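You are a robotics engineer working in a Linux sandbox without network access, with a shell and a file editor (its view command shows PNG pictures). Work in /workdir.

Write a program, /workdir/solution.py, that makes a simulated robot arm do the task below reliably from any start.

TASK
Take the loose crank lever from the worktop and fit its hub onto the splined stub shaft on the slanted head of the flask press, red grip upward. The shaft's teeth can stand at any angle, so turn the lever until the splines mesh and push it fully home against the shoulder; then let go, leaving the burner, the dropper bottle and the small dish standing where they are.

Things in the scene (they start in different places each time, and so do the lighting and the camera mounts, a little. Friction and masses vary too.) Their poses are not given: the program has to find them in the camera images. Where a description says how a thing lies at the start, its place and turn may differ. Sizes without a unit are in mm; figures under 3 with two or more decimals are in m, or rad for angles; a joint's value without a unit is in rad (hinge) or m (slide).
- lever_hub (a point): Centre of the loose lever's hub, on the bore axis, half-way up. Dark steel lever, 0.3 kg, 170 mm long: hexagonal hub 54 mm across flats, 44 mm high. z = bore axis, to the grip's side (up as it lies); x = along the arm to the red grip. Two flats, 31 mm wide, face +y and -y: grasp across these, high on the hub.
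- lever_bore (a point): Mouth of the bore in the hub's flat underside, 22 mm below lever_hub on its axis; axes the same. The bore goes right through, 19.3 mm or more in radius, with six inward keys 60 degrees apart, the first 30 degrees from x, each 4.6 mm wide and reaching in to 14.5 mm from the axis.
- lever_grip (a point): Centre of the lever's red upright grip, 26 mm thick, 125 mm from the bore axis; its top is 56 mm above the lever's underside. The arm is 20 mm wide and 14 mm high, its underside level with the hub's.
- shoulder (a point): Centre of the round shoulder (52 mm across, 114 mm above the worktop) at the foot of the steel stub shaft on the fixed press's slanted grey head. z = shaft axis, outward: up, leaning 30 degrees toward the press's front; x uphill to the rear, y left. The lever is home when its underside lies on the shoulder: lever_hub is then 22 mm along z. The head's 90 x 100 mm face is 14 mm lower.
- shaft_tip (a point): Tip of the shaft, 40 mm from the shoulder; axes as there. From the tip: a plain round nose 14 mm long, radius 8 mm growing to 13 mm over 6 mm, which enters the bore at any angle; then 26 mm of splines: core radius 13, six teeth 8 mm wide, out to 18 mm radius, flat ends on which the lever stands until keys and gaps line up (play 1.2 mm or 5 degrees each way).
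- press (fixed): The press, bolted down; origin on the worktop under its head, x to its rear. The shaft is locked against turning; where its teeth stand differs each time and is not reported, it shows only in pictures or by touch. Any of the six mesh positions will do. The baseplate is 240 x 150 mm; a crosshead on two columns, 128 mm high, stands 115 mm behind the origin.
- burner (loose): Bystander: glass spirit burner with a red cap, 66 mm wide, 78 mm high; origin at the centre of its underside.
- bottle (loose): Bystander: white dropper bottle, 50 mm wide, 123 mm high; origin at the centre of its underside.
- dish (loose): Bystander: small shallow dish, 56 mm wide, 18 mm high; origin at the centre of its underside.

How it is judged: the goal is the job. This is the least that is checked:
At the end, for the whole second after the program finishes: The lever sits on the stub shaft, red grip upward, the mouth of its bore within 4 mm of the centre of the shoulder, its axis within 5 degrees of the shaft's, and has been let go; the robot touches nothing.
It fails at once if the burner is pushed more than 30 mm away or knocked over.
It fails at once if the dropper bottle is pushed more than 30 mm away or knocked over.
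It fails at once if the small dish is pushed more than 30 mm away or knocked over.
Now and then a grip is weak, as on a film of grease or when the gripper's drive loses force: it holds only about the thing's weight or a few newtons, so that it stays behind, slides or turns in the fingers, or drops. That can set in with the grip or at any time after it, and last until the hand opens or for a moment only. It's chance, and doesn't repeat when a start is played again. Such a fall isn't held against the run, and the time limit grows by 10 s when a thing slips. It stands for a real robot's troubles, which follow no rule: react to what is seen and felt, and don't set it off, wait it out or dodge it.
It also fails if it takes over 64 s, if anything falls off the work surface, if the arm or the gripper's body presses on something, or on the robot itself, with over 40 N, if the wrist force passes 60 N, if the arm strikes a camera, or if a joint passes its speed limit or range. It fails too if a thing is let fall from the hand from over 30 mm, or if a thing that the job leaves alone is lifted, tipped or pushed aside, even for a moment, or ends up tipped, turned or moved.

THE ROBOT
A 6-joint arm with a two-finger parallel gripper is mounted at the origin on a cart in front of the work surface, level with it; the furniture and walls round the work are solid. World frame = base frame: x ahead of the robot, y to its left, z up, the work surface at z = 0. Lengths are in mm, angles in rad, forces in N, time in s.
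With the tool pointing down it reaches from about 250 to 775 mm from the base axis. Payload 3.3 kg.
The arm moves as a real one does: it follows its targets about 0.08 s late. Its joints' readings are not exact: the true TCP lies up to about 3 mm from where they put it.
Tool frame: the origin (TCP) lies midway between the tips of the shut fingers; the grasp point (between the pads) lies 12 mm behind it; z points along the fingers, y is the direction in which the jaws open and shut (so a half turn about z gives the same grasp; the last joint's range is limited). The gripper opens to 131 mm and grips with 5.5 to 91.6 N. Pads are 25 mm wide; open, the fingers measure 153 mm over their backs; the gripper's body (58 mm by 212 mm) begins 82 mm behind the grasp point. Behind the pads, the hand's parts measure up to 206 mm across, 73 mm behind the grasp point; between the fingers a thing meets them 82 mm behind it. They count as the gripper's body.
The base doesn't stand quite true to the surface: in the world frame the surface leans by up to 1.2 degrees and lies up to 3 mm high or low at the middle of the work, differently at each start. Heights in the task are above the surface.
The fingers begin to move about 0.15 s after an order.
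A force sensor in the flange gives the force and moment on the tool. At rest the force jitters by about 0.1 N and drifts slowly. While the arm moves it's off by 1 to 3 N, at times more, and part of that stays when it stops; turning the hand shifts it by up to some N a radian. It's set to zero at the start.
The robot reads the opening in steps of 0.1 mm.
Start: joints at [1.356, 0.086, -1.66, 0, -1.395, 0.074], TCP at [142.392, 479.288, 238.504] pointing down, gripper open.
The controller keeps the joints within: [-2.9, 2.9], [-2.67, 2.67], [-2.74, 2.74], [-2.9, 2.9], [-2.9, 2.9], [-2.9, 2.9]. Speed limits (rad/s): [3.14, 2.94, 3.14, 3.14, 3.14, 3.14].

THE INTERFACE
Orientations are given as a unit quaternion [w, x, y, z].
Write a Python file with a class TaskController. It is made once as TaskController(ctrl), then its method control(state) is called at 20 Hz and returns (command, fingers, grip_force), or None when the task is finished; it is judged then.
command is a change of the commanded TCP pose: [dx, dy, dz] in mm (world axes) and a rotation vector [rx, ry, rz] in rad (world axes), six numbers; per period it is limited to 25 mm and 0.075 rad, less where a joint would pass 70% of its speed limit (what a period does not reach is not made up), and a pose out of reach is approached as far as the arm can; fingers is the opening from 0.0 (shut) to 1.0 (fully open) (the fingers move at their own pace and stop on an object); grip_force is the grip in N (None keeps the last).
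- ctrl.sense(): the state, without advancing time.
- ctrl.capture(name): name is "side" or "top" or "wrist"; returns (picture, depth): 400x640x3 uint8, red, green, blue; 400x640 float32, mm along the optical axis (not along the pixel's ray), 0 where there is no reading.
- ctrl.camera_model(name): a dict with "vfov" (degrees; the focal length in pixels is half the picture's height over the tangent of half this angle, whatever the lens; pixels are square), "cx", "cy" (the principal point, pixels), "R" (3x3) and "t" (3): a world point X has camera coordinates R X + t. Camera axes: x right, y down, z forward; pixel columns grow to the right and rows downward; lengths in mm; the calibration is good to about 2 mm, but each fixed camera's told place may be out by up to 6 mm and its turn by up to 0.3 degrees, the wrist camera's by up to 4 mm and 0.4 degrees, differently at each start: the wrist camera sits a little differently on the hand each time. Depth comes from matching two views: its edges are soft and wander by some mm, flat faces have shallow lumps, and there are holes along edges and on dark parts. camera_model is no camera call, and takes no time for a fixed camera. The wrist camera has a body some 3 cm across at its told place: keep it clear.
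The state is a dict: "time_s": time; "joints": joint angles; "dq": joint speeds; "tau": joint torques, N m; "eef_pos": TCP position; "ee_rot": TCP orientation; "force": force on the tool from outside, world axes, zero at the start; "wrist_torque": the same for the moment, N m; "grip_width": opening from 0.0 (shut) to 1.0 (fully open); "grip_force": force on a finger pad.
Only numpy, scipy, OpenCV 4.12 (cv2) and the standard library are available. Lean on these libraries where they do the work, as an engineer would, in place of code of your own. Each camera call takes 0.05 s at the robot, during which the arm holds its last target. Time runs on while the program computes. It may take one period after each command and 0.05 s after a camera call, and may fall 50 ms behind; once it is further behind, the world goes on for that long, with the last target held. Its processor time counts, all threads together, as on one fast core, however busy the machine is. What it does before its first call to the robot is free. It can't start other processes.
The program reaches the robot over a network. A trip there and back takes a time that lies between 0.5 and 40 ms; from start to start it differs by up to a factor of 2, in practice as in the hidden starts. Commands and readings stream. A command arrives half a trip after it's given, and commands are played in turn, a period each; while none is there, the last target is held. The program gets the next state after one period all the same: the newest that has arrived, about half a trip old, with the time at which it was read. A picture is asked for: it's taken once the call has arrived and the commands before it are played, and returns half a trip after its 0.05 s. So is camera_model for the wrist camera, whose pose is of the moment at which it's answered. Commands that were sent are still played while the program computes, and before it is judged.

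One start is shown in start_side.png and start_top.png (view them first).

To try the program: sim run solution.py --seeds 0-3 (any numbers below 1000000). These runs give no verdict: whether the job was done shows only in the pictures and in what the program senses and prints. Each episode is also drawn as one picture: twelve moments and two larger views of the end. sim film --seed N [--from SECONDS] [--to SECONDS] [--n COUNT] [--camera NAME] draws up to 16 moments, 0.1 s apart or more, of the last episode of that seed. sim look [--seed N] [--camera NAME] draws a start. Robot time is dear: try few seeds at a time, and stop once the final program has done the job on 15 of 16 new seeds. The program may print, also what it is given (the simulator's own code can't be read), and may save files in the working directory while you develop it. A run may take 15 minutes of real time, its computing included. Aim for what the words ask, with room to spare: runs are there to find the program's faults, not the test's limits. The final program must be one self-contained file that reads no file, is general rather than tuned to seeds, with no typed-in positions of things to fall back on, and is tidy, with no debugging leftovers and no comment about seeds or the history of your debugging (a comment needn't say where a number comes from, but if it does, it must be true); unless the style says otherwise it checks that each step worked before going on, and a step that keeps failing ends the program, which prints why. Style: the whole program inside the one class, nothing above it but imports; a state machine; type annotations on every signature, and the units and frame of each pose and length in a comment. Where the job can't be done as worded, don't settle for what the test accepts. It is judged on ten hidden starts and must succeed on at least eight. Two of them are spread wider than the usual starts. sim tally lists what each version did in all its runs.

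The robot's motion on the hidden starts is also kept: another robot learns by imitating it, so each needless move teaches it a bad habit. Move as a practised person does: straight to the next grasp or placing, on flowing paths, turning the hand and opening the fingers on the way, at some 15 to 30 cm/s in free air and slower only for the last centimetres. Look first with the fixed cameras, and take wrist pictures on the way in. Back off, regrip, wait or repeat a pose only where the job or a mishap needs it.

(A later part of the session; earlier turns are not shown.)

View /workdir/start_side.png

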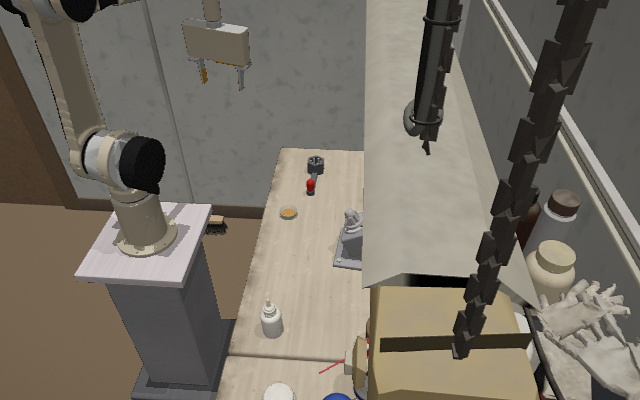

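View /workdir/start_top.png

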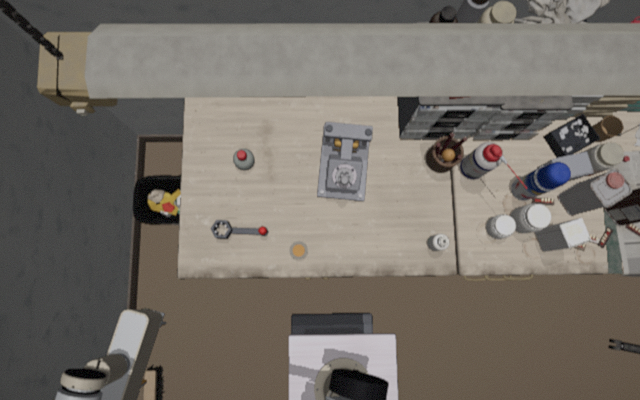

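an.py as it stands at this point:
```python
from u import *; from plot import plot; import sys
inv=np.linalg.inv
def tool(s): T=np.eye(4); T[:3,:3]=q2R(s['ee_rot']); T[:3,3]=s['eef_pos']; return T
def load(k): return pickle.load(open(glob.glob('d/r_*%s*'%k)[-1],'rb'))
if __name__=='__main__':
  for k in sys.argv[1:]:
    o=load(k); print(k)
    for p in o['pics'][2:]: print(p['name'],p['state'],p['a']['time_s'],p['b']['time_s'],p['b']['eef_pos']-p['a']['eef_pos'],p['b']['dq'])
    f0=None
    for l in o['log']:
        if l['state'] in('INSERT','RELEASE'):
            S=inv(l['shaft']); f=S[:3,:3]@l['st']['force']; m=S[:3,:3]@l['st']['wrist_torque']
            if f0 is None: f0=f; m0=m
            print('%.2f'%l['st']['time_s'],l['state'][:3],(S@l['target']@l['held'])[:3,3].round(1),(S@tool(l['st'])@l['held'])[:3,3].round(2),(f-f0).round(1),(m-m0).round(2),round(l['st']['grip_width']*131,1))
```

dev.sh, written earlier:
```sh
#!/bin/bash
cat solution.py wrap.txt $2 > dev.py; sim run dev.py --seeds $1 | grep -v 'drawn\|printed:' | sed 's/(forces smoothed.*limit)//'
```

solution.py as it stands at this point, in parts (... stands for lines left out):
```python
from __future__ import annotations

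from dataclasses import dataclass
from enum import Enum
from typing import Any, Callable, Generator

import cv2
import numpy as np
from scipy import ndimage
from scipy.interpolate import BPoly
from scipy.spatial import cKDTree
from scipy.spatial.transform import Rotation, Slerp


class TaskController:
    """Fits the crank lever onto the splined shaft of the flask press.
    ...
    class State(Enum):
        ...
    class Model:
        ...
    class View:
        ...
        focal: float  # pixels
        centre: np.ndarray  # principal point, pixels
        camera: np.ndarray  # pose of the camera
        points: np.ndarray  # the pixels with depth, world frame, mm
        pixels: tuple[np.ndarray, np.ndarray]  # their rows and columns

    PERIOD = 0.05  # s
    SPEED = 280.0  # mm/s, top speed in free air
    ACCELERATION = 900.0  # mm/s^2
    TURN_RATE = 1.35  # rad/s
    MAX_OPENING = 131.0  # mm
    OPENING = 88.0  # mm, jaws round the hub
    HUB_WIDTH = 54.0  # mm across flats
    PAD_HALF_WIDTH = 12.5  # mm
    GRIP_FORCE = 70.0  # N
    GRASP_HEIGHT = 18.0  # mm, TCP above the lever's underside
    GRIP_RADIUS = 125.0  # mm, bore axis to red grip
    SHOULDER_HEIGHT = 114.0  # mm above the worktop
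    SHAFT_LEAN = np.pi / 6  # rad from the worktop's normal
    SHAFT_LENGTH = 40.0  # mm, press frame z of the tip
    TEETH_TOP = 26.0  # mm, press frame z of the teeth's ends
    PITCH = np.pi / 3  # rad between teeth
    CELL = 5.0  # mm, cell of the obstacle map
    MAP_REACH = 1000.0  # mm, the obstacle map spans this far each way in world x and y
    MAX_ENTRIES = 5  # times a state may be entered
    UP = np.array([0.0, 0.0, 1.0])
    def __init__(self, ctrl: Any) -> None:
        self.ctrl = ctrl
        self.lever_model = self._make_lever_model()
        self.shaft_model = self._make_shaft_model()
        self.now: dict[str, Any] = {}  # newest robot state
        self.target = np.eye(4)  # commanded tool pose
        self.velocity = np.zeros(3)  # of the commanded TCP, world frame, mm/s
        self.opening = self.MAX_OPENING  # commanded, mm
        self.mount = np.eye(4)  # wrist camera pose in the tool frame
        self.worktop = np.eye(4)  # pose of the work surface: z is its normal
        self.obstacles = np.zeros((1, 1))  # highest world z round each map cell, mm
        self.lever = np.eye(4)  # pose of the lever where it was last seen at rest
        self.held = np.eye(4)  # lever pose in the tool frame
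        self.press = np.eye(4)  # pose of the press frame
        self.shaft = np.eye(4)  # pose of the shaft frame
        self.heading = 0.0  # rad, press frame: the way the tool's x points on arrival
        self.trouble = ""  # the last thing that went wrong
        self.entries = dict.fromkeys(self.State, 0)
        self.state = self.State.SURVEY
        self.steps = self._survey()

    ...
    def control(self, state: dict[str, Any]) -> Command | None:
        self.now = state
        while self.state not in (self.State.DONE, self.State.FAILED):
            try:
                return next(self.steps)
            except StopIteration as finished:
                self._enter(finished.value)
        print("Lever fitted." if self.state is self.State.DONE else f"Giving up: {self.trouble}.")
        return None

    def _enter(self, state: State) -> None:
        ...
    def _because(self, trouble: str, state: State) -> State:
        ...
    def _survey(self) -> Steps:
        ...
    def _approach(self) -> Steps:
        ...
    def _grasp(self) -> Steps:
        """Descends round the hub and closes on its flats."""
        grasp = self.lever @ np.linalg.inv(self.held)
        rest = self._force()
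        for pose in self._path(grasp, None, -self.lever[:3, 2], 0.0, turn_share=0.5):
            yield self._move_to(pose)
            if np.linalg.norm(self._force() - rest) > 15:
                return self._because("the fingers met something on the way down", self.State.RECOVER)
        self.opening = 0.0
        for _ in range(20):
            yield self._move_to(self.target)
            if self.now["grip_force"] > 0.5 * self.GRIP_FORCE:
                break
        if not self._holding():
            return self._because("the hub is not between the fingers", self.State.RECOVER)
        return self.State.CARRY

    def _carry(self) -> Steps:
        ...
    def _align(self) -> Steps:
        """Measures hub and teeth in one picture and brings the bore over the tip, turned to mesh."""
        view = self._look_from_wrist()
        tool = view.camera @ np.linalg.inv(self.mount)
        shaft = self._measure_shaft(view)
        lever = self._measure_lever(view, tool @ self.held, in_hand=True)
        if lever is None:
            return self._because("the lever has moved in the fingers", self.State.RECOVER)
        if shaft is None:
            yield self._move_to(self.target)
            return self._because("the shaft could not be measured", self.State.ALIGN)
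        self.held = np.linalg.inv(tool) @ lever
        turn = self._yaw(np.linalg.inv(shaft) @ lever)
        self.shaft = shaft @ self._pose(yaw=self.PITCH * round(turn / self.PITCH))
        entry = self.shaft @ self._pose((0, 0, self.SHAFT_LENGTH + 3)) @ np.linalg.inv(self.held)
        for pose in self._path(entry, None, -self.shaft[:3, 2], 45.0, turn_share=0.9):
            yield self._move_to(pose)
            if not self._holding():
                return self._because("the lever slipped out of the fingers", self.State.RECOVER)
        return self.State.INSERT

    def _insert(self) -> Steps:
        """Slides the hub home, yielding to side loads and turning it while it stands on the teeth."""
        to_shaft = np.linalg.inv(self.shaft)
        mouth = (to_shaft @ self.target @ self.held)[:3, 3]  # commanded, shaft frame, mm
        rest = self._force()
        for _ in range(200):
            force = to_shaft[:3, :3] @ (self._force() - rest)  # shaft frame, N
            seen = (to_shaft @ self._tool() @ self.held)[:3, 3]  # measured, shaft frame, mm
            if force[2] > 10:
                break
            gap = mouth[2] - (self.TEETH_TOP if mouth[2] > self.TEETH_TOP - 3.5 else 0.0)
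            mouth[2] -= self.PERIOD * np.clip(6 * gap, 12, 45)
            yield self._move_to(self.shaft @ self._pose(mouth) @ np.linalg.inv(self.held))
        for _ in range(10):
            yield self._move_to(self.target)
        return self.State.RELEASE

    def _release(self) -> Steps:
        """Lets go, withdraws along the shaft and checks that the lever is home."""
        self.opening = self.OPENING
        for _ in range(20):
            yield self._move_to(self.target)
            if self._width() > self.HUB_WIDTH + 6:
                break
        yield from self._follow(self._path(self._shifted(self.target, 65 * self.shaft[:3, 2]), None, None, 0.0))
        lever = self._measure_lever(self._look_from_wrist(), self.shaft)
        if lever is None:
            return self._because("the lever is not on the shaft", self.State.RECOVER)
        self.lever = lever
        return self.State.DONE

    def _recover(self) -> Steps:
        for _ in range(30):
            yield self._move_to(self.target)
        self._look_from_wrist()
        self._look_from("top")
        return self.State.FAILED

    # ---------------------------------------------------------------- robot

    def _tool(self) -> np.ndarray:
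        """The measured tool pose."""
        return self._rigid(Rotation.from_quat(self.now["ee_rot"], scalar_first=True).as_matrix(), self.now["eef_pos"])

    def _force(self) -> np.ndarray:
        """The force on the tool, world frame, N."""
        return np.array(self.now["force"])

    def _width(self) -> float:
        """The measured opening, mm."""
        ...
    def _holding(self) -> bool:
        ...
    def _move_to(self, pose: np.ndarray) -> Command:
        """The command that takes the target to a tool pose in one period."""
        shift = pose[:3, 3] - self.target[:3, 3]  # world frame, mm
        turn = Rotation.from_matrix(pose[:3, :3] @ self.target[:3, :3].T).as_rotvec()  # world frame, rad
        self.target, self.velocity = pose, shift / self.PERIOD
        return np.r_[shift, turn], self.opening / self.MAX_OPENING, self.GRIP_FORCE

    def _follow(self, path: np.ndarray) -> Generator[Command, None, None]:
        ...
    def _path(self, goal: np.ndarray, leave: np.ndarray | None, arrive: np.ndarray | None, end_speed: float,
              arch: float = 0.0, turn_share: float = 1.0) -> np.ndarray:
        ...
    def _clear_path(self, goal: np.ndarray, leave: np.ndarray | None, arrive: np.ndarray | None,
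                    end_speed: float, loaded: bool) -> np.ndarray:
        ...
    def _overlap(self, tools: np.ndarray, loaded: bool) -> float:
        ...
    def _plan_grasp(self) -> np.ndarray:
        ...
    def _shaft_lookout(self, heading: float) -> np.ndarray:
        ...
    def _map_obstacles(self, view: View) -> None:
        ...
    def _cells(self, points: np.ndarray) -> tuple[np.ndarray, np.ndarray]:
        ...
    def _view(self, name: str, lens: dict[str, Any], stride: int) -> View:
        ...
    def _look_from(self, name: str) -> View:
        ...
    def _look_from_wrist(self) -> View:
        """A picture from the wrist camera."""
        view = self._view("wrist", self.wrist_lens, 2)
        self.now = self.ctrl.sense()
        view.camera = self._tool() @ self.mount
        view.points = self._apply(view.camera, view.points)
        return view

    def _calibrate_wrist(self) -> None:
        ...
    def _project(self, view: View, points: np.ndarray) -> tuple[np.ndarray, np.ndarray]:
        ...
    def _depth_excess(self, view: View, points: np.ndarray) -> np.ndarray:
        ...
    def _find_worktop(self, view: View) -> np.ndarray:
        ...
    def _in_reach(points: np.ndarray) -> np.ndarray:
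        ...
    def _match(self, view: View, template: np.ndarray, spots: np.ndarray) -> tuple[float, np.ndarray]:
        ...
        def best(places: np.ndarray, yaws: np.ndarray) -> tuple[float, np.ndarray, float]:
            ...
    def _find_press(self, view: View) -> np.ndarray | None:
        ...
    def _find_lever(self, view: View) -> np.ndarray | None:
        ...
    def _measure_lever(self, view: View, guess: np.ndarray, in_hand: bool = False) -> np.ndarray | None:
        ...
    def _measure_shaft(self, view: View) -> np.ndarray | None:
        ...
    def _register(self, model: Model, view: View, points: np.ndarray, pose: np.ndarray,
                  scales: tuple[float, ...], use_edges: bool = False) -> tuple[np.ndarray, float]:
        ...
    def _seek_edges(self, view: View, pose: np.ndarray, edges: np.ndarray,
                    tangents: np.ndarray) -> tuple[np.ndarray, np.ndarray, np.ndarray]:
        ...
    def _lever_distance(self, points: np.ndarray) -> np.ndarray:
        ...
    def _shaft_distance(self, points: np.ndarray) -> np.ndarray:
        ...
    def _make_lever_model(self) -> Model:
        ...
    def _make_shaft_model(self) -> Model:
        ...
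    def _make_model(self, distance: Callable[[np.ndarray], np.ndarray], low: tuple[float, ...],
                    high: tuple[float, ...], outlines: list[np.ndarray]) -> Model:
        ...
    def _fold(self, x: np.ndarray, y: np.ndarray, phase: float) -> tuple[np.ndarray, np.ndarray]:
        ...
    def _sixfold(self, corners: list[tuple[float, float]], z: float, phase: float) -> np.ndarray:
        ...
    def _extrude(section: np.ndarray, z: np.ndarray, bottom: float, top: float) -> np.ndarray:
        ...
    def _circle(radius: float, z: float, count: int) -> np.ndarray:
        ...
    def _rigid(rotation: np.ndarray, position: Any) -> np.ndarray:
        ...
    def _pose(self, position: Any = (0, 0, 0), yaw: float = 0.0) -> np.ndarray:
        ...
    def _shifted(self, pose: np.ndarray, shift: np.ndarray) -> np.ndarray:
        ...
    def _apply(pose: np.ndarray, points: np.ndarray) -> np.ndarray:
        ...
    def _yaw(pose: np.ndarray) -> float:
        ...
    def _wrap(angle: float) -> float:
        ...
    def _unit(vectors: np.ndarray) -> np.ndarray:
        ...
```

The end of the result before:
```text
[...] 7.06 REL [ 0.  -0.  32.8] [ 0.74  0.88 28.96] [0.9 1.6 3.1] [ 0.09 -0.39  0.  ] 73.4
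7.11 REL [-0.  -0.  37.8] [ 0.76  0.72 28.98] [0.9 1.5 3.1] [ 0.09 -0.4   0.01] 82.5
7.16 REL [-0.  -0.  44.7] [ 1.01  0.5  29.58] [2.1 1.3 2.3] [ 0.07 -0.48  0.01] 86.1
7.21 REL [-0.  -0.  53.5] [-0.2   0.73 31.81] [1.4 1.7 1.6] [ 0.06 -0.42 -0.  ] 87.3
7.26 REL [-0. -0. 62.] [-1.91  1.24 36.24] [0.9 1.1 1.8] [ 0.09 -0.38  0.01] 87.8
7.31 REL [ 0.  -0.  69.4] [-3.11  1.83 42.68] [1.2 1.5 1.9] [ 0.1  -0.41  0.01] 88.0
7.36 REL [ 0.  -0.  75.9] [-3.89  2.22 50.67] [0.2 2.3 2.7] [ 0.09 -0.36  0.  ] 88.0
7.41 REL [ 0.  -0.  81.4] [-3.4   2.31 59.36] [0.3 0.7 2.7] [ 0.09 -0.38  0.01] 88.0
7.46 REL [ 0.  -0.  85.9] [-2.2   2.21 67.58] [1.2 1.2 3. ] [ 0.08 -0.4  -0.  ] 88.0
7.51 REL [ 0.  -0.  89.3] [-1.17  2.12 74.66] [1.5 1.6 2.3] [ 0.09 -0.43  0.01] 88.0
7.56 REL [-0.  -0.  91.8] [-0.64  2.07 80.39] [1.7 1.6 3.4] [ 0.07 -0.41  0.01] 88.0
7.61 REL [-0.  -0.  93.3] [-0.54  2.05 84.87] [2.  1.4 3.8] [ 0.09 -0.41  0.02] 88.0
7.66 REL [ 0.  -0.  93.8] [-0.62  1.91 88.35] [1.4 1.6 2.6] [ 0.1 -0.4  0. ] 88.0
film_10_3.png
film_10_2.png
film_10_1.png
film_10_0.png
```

```bash
cd /workdir; cat > ed1.py <<'E'
s=open('solution.py').read()
def rep(a,b):
    global s
    assert s.count(a)==1,(s.count(a),a); s=s.replace(a,b)
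def between(a,b,new):
    global s
    i=s.index(a); j=s.index(b,i); s=s[:i]+new+s[j:]
if __name__=='__main__':
  rep("from dataclasses","from collections import deque\nfrom dataclasses")
  rep("import BPoly","import BPoly, CubicSpline")
  rep("    GRIP_FORCE = 70.0  # N\n","    FIRM_GRIP = 70.0  # N\n    LIGHT_GRIP = 18.0  # N, lets the pads slide before a push on the shaft gets too hard\n")
  rep("    SPEED = 280","    CAMERA_TIME = 0.05  # s from a picture's exposure to the state that comes with it\n    SPEED = 280")
  rep("0.5 * self.GRIP_FORCE","0.5 * self.FIRM_GRIP")
  rep("self.MAX_OPENING, self.GRIP_FORCE","self.MAX_OPENING, self.grip")
  rep("        self.mount = np.eye(4)  # wrist","        self.grip = self.FIRM_GRIP  # commanded, N\n        self.wrist_lens: dict[str, Any] = {}\n        self.mount = np.eye(4)  # wrist")
  rep("        self.target = np.eye(4)","        self.history: deque[dict[str, Any]] = deque(maxlen=4)  # the last states, oldest first\n        self.target = np.eye(4)")
  rep("        self.now = state\n","        self._note(state)\n")
  between("    def _tool(self)","    def _force",'''    def _note(self, state: dict[str, Any]) -> None:
        self.now = state
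        if not self.history or state["time_s"] > self.history[-1]["time_s"]:
            self.history.append(state)

    def _tool(self) -> np.ndarray:
        """The measured tool pose."""
        return self._rigid(Rotation.from_quat(self.now["ee_rot"], scalar_first=True).as_matrix(), self.now["eef_pos"])

    def _tool_at(self, time: float) -> np.ndarray:
        """The tool pose a moment ago, interpolated between the last states."""
        tool, times = self._tool(), [state["time_s"] for state in self.history]
        turns = Rotation.from_quat([state["ee_rot"] for state in self.history], scalar_first=True)
        turn = CubicSpline(times, (turns[-1].inv() * turns).as_rotvec())(time)
        position = CubicSpline(times, [state["eef_pos"] for state in self.history])(time)
        return self._rigid(tool[:3, :3] @ Rotation.from_rotvec(turn).as_matrix(), position)

    def _mean_force(self) -> np.ndarray:
        """The force on the tool over the last states, world frame, N."""
        return np.mean([state["force"] for state in self.history], axis=0)

''')
  rep('''        self.now = self.ctrl.sense()
        view.camera = self._tool() @ self.mount''','''        self._note(self.ctrl.sense())
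        view.camera = self._tool_at(self.now["time_s"] - self.CAMERA_TIME) @ self.mount''')
  rep("        self.opening = 0.0\n","        self.opening, self.grip = 0.0, self.FIRM_GRIP\n")
  rep("-self.shaft[:3, 2], 45.0, turn_share=0.9)","-self.shaft[:3, 2], 30.0, turn_share=0.85)")
  between("    def _insert(","    def _release",'''    def _insert(self) -> Steps:
        """Slides the hub home, yielding to side loads and turning it while it stands on the teeth."""
        self.grip = self.LIGHT_GRIP
        to_shaft, to_tool = np.linalg.inv(self.shaft), np.linalg.inv(self.held)
        mouth = (to_shaft @ self.target @ self.held)[:3, 3]  # commanded, shaft frame, mm
        centre = np.zeros(2)  # where the shaft is felt to be, shaft frame, mm
        trim = np.zeros(2)  # makes up for the joints' friction, shaft frame, mm
        rest = self._mean_force()
        searched = stalled = 0.0  # s
        while searched < self.SEARCH_TIMES[-1]:
            force = to_shaft[:3, :3] @ (self._force() - rest)  # shaft frame, N
            seen = (to_shaft @ self._tool() @ self.held)[:3, 3]  # measured, shaft frame, mm
            if not self._holding():
                return self._because("the lever slipped out of the fingers", self.State.RECOVER)
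            if (seen[2] < 2.5 and force[2] > 6) or mouth[2] < -3 or stalled > 1.5:
                mouth[2] += np.clip(seen[2] - mouth[2] - 0.2, 0, 1)
                yield self._move_to(self._shifted(self.target, (mouth[2] - (to_shaft @ self.target @ self.held)[2, 3]) * self.shaft[:3, 2]))
                return self.State.RELEASE

            side_load = np.linalg.norm(force[:2])
            centre += self._unit(force[:2]) * np.clip(0.025 * (side_load - 2), 0, 0.3)
            on_teeth = seen[2] > self.TEETH_TOP - 3
            if force[2] > 5:
                mouth[2] += np.clip(0.012 * (force[2] - (7 if on_teeth else 14)), -0.15, 0.5)
                searched += self.PERIOD * on_teeth
                stalled += self.PERIOD * (not on_teeth)
            else:
                if mouth[2] > self.TEETH_TOP - 1.5:
                    speed = np.clip(7 * (mouth[2] - self.TEETH_TOP), 5 if searched else 9, 30)  # mm/s
                else:
                    speed = np.clip(min(7 * (mouth[2] - 0.5), 15 + 7 * (self.TEETH_TOP - 1.5 - mouth[2])), 5, 45)
                mouth[2] -= self.PERIOD * speed
            if side_load < 2 and not searched and mouth[2] < self.SHAFT_LENGTH - 1:
                trim = np.clip(trim + 0.12 * (centre - seen[:2]), -1, 1)
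            wobble = min(0.5 * searched, 0.9) * np.array([np.cos(9 * searched), np.sin(9 * searched)])  # mm
            mouth[:2] = centre + trim + wobble
            turn = np.interp(searched, self.SEARCH_TIMES, self.SEARCH_TURNS)
            yield self._move_to(self.shaft @ self._pose(mouth, turn) @ to_tool)
        return self._because("the splines did not mesh", self.State.CARRY)

''')
  rep("    CELL =","    SEARCH_TURNS = (0.0, 0.17, -0.17, -0.55, 0.55)  # rad, shaft frame: the sweep that feels for the gaps\n    SEARCH_TIMES = (0.0, 0.6, 1.8, 3.0, 6.5)  # s at which it passes them\n    CELL =")
  open('solution.py','w').write(s)
E
python3 ed1.py; ./dev.sh 4-11
```

```text
seed 4: ran (10.28 s, 0.19 s of it while the program computed)
  peaks : {'wrist_N': 23.01, 'joint_speed': 0.32}
    Lever fitted.
    APPROACH@0.0 GRASP@2.4 CARRY@3.5 ALIGN@5.2 INSERT@5.9 RELEASE@7.9 DONE@9.0
    held [  0.01   0.26 -18.1 ] [-179.8    -0.18   -0.22] final [ 0.98 -0.47  0.28] [-0.02  0.14  0.36] shares [0.78, 0.81, 0.9, 0.67] head 0 d/r_17934_507.pkl
seed 5: ran (9.95 s, 0.33 s of it while the program computed)
  peaks : {'wrist_N': 25.68, 'joint_speed': 0.48}
    Lever fitted.
    APPROACH@0.0 GRASP@2.4 CARRY@3.5 ALIGN@4.7 INSERT@5.7 RELEASE@7.6 DONE@8.6
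    held [  0.05  -0.02 -17.34] [-0.09 -0.02 -0.15] final [-0.19  0.92  0.23] [0.24 0.11 0.18] shares [0.73, 0.83, 0.89, 0.74] head 0 d/r_17933_524.pkl
seed 6: ran (10.99 s, 0.22 s of it while the program computed)
  peaks : {'wrist_N': 33.1, 'joint_speed': 0.5}
    Lever fitted.
    APPROACH@0.0 GRASP@2.4 CARRY@3.5 ALIGN@6.1 INSERT@7.0 RELEASE@8.7 DONE@9.7
    held [ -0.15   0.3  -18.19] [179.95  -0.05   0.02] final [ 0.8  -0.52  0.1 ] [-0.05 -0.25  0.1 ] shares [0.77, 0.81, 0.92, 0.68] head 0 d/r_17938_470.pkl
seed 7: ran (10.29 s, 0.17 s of it while the program computed)
  peaks : {'wrist_N': 16.58, 'joint_speed': 0.35}
    Lever fitted.
    APPROACH@0.0 GRASP@2.2 CARRY@3.3 ALIGN@5.2 INSERT@6.0 RELEASE@8.0 DONE@9.0
    held [  0.39  -0.03 -16.99] [179.95  -0.13   0.18] final [ 1.16 -0.26  0.21] [ 0.02 -0.21 -0.03] shares [0.8, 0.83, 0.92, 0.68] head 0 d/r_17935_559.pkl
seed 8: ran (10.15 s, 0.15 s of it while the program computed)
  peaks : {'wrist_N': 19.07, 'joint_speed': 0.48}
    Lever fitted.
    APPROACH@0.0 GRASP@2.2 CARRY@3.3 ALIGN@4.9 INSERT@5.7 RELEASE@7.8 DONE@8.8
    held [ -0.05   0.03 -18.26] [-0.11  0.17 -0.12] final [-0.26  0.42 -0.16] [ 0.31 -0.21 -0.68] shares [0.79, 0.8, 0.89, 0.71] head 0 d/r_17960_454.pkl
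seed 9: ran (11.25 s, 0.28 s of it while the program computed)
  peaks : {'wrist_N': 8.64, 'joint_speed': 0.3}
    Lever fitted.
    APPROACH@0.0 GRASP@2.4 CARRY@3.5 ALIGN@6.1 INSERT@6.9 RELEASE@8.9 DONE@9.9
    held [ -0.07   0.01 -18.15] [179.85   0.02   0.1 ] final [ 0.38  0.62 -0.16] [ 0.33 -0.33  0.07] shares [0.83, 0.82, 0.91, 0.69] head -30 d/r_17965_483.pkl
seed 10: ran (10.87 s, 0.21 s of it while the program computed)
  peaks : {'wrist_N': 7.91, 'joint_speed': 0.48}
    Lever fitted.
    APPROACH@0.0 GRASP@2.3 CARRY@3.4 ALIGN@5.6 INSERT@6.5 RELEASE@8.4 DONE@9.5
    held [ -0.     0.22 -17.56] [-179.7     0.28   -0.16] final [ 1.21 -1.1   0.59] [-0.08 -0.11 -0.09] shares [0.76, 0.85, 0.92, 0.69] head -30 d/r_17957_534.pkl
seed 11: ran (11.34 s, 0.33 s of it while the program computed)
  peaks : {'wrist_N': 36.15, 'joint_speed': 0.41}
    Lever fitted.
    APPROACH@0.0 GRASP@2.7 CARRY@3.9 ALIGN@5.2 INSERT@5.9 RELEASE@9.0 DONE@10.0
    held [ -0.42   0.17 -17.09] [ 0.18 -0.04 -0.27] final [-1.    1.02 -0.37] [-0.1  -0.15  0.1 ] shares [0.77, 0.8, 0.89, 0.74] head 0 d/r_17971_621.pkl
8 run
```

```bash
cd /workdir; cat > an2.py <<'E'
from an import *
rows=[]
for k in sys.argv[1:]:
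    o=load(k); L=[l for l in o['log'] if l['state'] in('INSERT','RELEASE')][:int(1e3)]; t=[l['st']['time_s'] for l in L]; n=sum(l['state']=='INSERT' for l in L)+8; L=L[:n]; t=t[:n]
    S=inv(L[0]['shaft']); F=np.array([S[:3,:3]@l['st']['force'] for l in L]); P=np.array([(S@tool(l['st'])@l['held'])[:3,3] for l in L]); C=np.array([(S@l['target']@l['held'])[:3,3] for l in L])
    plot(t,[(k+' F',F-F[0]),('xy seen, cmd',np.c_[P[:,:2],np.zeros(n),C[:,:2]]),('z',np.c_[P[:,2],C[:,2]])],'m.png',W=600,H=200); rows.append(cv2.imread('m.png'))
while len(rows)%3: rows.append(rows[0]*0)
cv2.imwrite('m.png',np.vstack([np.hstack(rows[i:i+3]) for i in range(0,len(rows),3)]))
E
python3 an2.py 17934_507 17933_524 17938_470 17935_559 17960_454 17971_621; ls -t pics | head -3
```

View /workdir/m.png

```text
film_18_11.png
film_18_10.png
film_18_9.png
```

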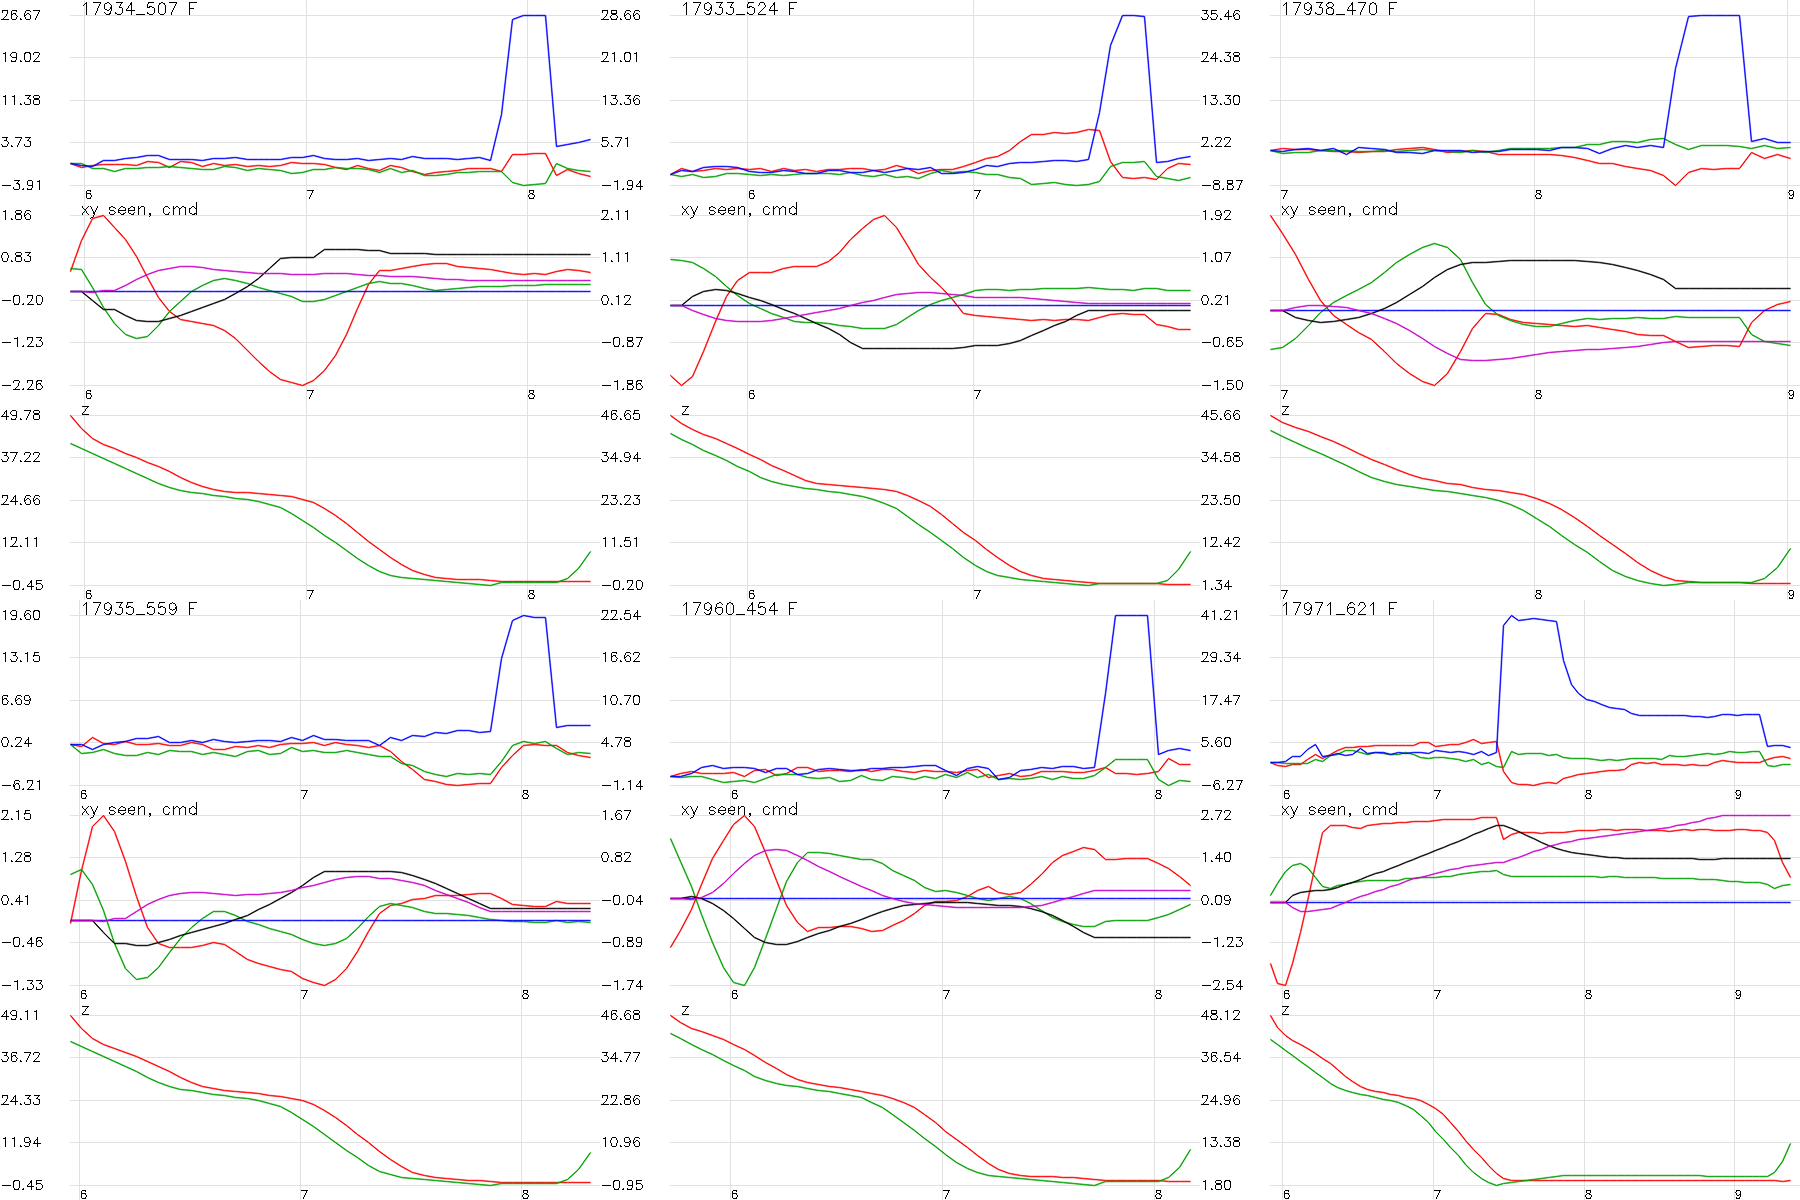

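```bash
cd /workdir; cat > inj1.txt <<'E'
    def _release(s):
        for _ in range(3): yield s._move_to(s.target)
        v=s._look_from_wrist(); tool=v.camera@np.linalg.inv(s.mount); l=s._measure_lever(v,tool@s.held,True)
        e=np.linalg.inv(tool@s.held)@l; print('shift in hand',e[:3,3],Rotation.from_matrix(e[:3,:3]).as_euler('ZYX',True),'in shaft',(np.linalg.inv(s.shaft)@l)[:3,3])
        return (yield from super()._release())
E
./dev.sh 11-18 inj1.txt
```

View /workdir/pics/film_18_9.png

```text
seed 11: ran (10.14 s, 0.25 s of it while the program computed)
  peaks : {'wrist_N': 6.1, 'joint_speed': 0.47}
    shift in hand [-1.05 -0.04 -1.65] [-0.16  0.04 -0.06] in shaft [-0.09  0.51 -0.01]
    Lever fitted.
    APPROACH@0.0 GRASP@2.7 CARRY@3.8 ALIGN@5.2 INSERT@5.9 RELEASE@7.6 DONE@8.8
    held [ -0.32   0.19 -16.92] [ 0.15  0.02 -0.19] final [-0.83  0.77 -0.26] [-1.14 -0.02 -0.4 ] shares [0.78, 0.81, 0.85, 0.77, 0.7] head 0 d/r_18041_622.pkl
seed 12: ran (10.35 s, 0.28 s of it while the program computed)
  peaks : {'wrist_N': 19.83, 'joint_speed': 0.34}
    shift in hand [ 0.31  0.05 -0.03] [ 0.09 -0.31  0.  ] in shaft [ 0.   -0.07  0.21]
    Lever fitted.
    APPROACH@0.0 GRASP@2.4 CARRY@3.5 ALIGN@4.9 INSERT@5.7 RELEASE@7.8 DONE@9.0
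    held [  0.42   0.06 -18.03] [179.95  -0.08   0.  ] final [ 0.98 -0.5  -0.1 ] [-0.03 -0.26 -0.01] shares [0.78, 0.85, 0.92, 0.69, 0.69] head 0 d/r_18034_467.pkl
seed 13: ran (10.77 s, 0.16 s of it while the program computed)
  peaks : {'wrist_N': 20.8, 'joint_speed': 0.48}
    shift in hand [0.18 0.04 0.04] [ 0.14 -0.21 -0.  ] in shaft [-0.17 -0.07 -0.1 ]
    Lever fitted.
    APPROACH@0.0 GRASP@2.6 CARRY@3.7 ALIGN@5.3 INSERT@6.1 RELEASE@8.2 DONE@9.5
    held [ -0.64  -0.04 -17.97] [179.95  -0.39  -0.13] final [ 0.87  0.35 -0.49] [ 0.16  0.01 -0.1 ] shares [0.79, 0.85, 0.92, 0.71, 0.69] head 0 d/r_18038_473.pkl
seed 14: ran (12.18 s, 0.24 s of it while the program computed)
  peaks : {'wrist_N': 33.8, 'joint_speed': 0.23}
    shift in hand [ 3.12 -0.1  -3.43] [-0.36  0.12 -0.09] in shaft [ 0.31 -0.13  0.47]
    Lever fitted.
    APPROACH@0.0 GRASP@2.3 CARRY@3.4 ALIGN@5.9 INSERT@6.6 RELEASE@9.6 DONE@10.9
    held [ -0.37   0.12 -18.02] [-179.64   -0.02    0.03] final [ 0.42 -0.65  0.3 ] [ 0.26  0.04 -0.13] shares [0.8, 0.83, 0.93, 0.71, 0.69] head 0 d/r_18041_670.pkl
seed 15: ran (11.63 s, 0.26 s of it while the program computed)
  peaks : {'wrist_N': 34.77, 'joint_speed': 0.26}
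    shift in hand [ 2.66 -0.1  -2.4 ] [-0.03  0.02 -0.28] in shaft [ 0.21 -0.74  0.81]
    Lever fitted.
    APPROACH@0.0 GRASP@2.3 CARRY@3.4 ALIGN@5.1 INSERT@5.9 RELEASE@9.0 DONE@10.2
    held [ -0.24   0.27 -16.46] [-179.75    0.1     0.02] final [ 1.17 -1.54  0.45] [-0.04  0.36 -0.3 ] shares [0.79, 0.79, 0.91, 0.7, 0.7] head 0 d/r_18058_628.pkl
seed 16: ran (10.19 s, 0.17 s of it while the program computed)
  peaks : {'wrist_N': 22.92, 'joint_speed': 0.39}
    shift in hand [-1.47 -0.02 -1.47] [-0.21  0.09 -0.04] in shaft [-0.05  0.44  0.38]
    Lever fitted.
    APPROACH@0.0 GRASP@2.1 CARRY@3.3 ALIGN@5.1 INSERT@5.9 RELEASE@7.6 DONE@8.9
    held [  0.26  -0.34 -17.92] [ 0.11  0.22 -0.44] final [-0.54  0.84 -0.  ] [-0.35  0.   -0.36] shares [0.78, 0.81, 0.89, 0.79, 0.72] head 0 d/r_18060_607.pkl
seed 17: ran (10.62 s, 0.3 s of it while the program computed)
  peaks : {'wrist_N': 22.99, 'joint_speed': 0.22}
    shift in hand [ 0.13 -0.12 -0.11] [ 0.04 -0.01 -0.06] in shaft [0.07 0.11 0.24]
    Lever fitted.
    APPROACH@0.0 GRASP@2.5 CARRY@3.6 ALIGN@5.1 INSERT@5.9 RELEASE@8.0 DONE@9.2
    held [  0.43   0.07 -18.07] [-0.21 -0.02 -0.1 ] final [-0.3   0.32 -0.31] [-0.17  0.04 -0.11] shares [0.69, 0.82, 0.9, 0.78, 0.71] head 0 d/r_18058_607.pkl
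seed 18: ran (11.01 s, 0.2 s of it while the program computed)
  peaks : {'wrist_N': 9.99, 'joint_speed': 0.51}
    shift in hand [-0.02 -0.21  0.  ] [-0.17  0.04 -0.21] in shaft [-0.44 -0.15  0.25]
    Lever fitted.
    APPROACH@0.0 GRASP@2.7 CARRY@3.9 ALIGN@5.4 INSERT@6.4 RELEASE@8.4 DONE@9.7
    held [ -0.34   0.11 -17.1 ] [-179.75   -0.13    0.03] final [ 0.59 -1.7   0.12] [-0.3  -0.06 -0.04] shares [0.76, 0.83, 0.91, 0.71, 0.68] head 0 d/r_18062_636.pkl
8 run
```

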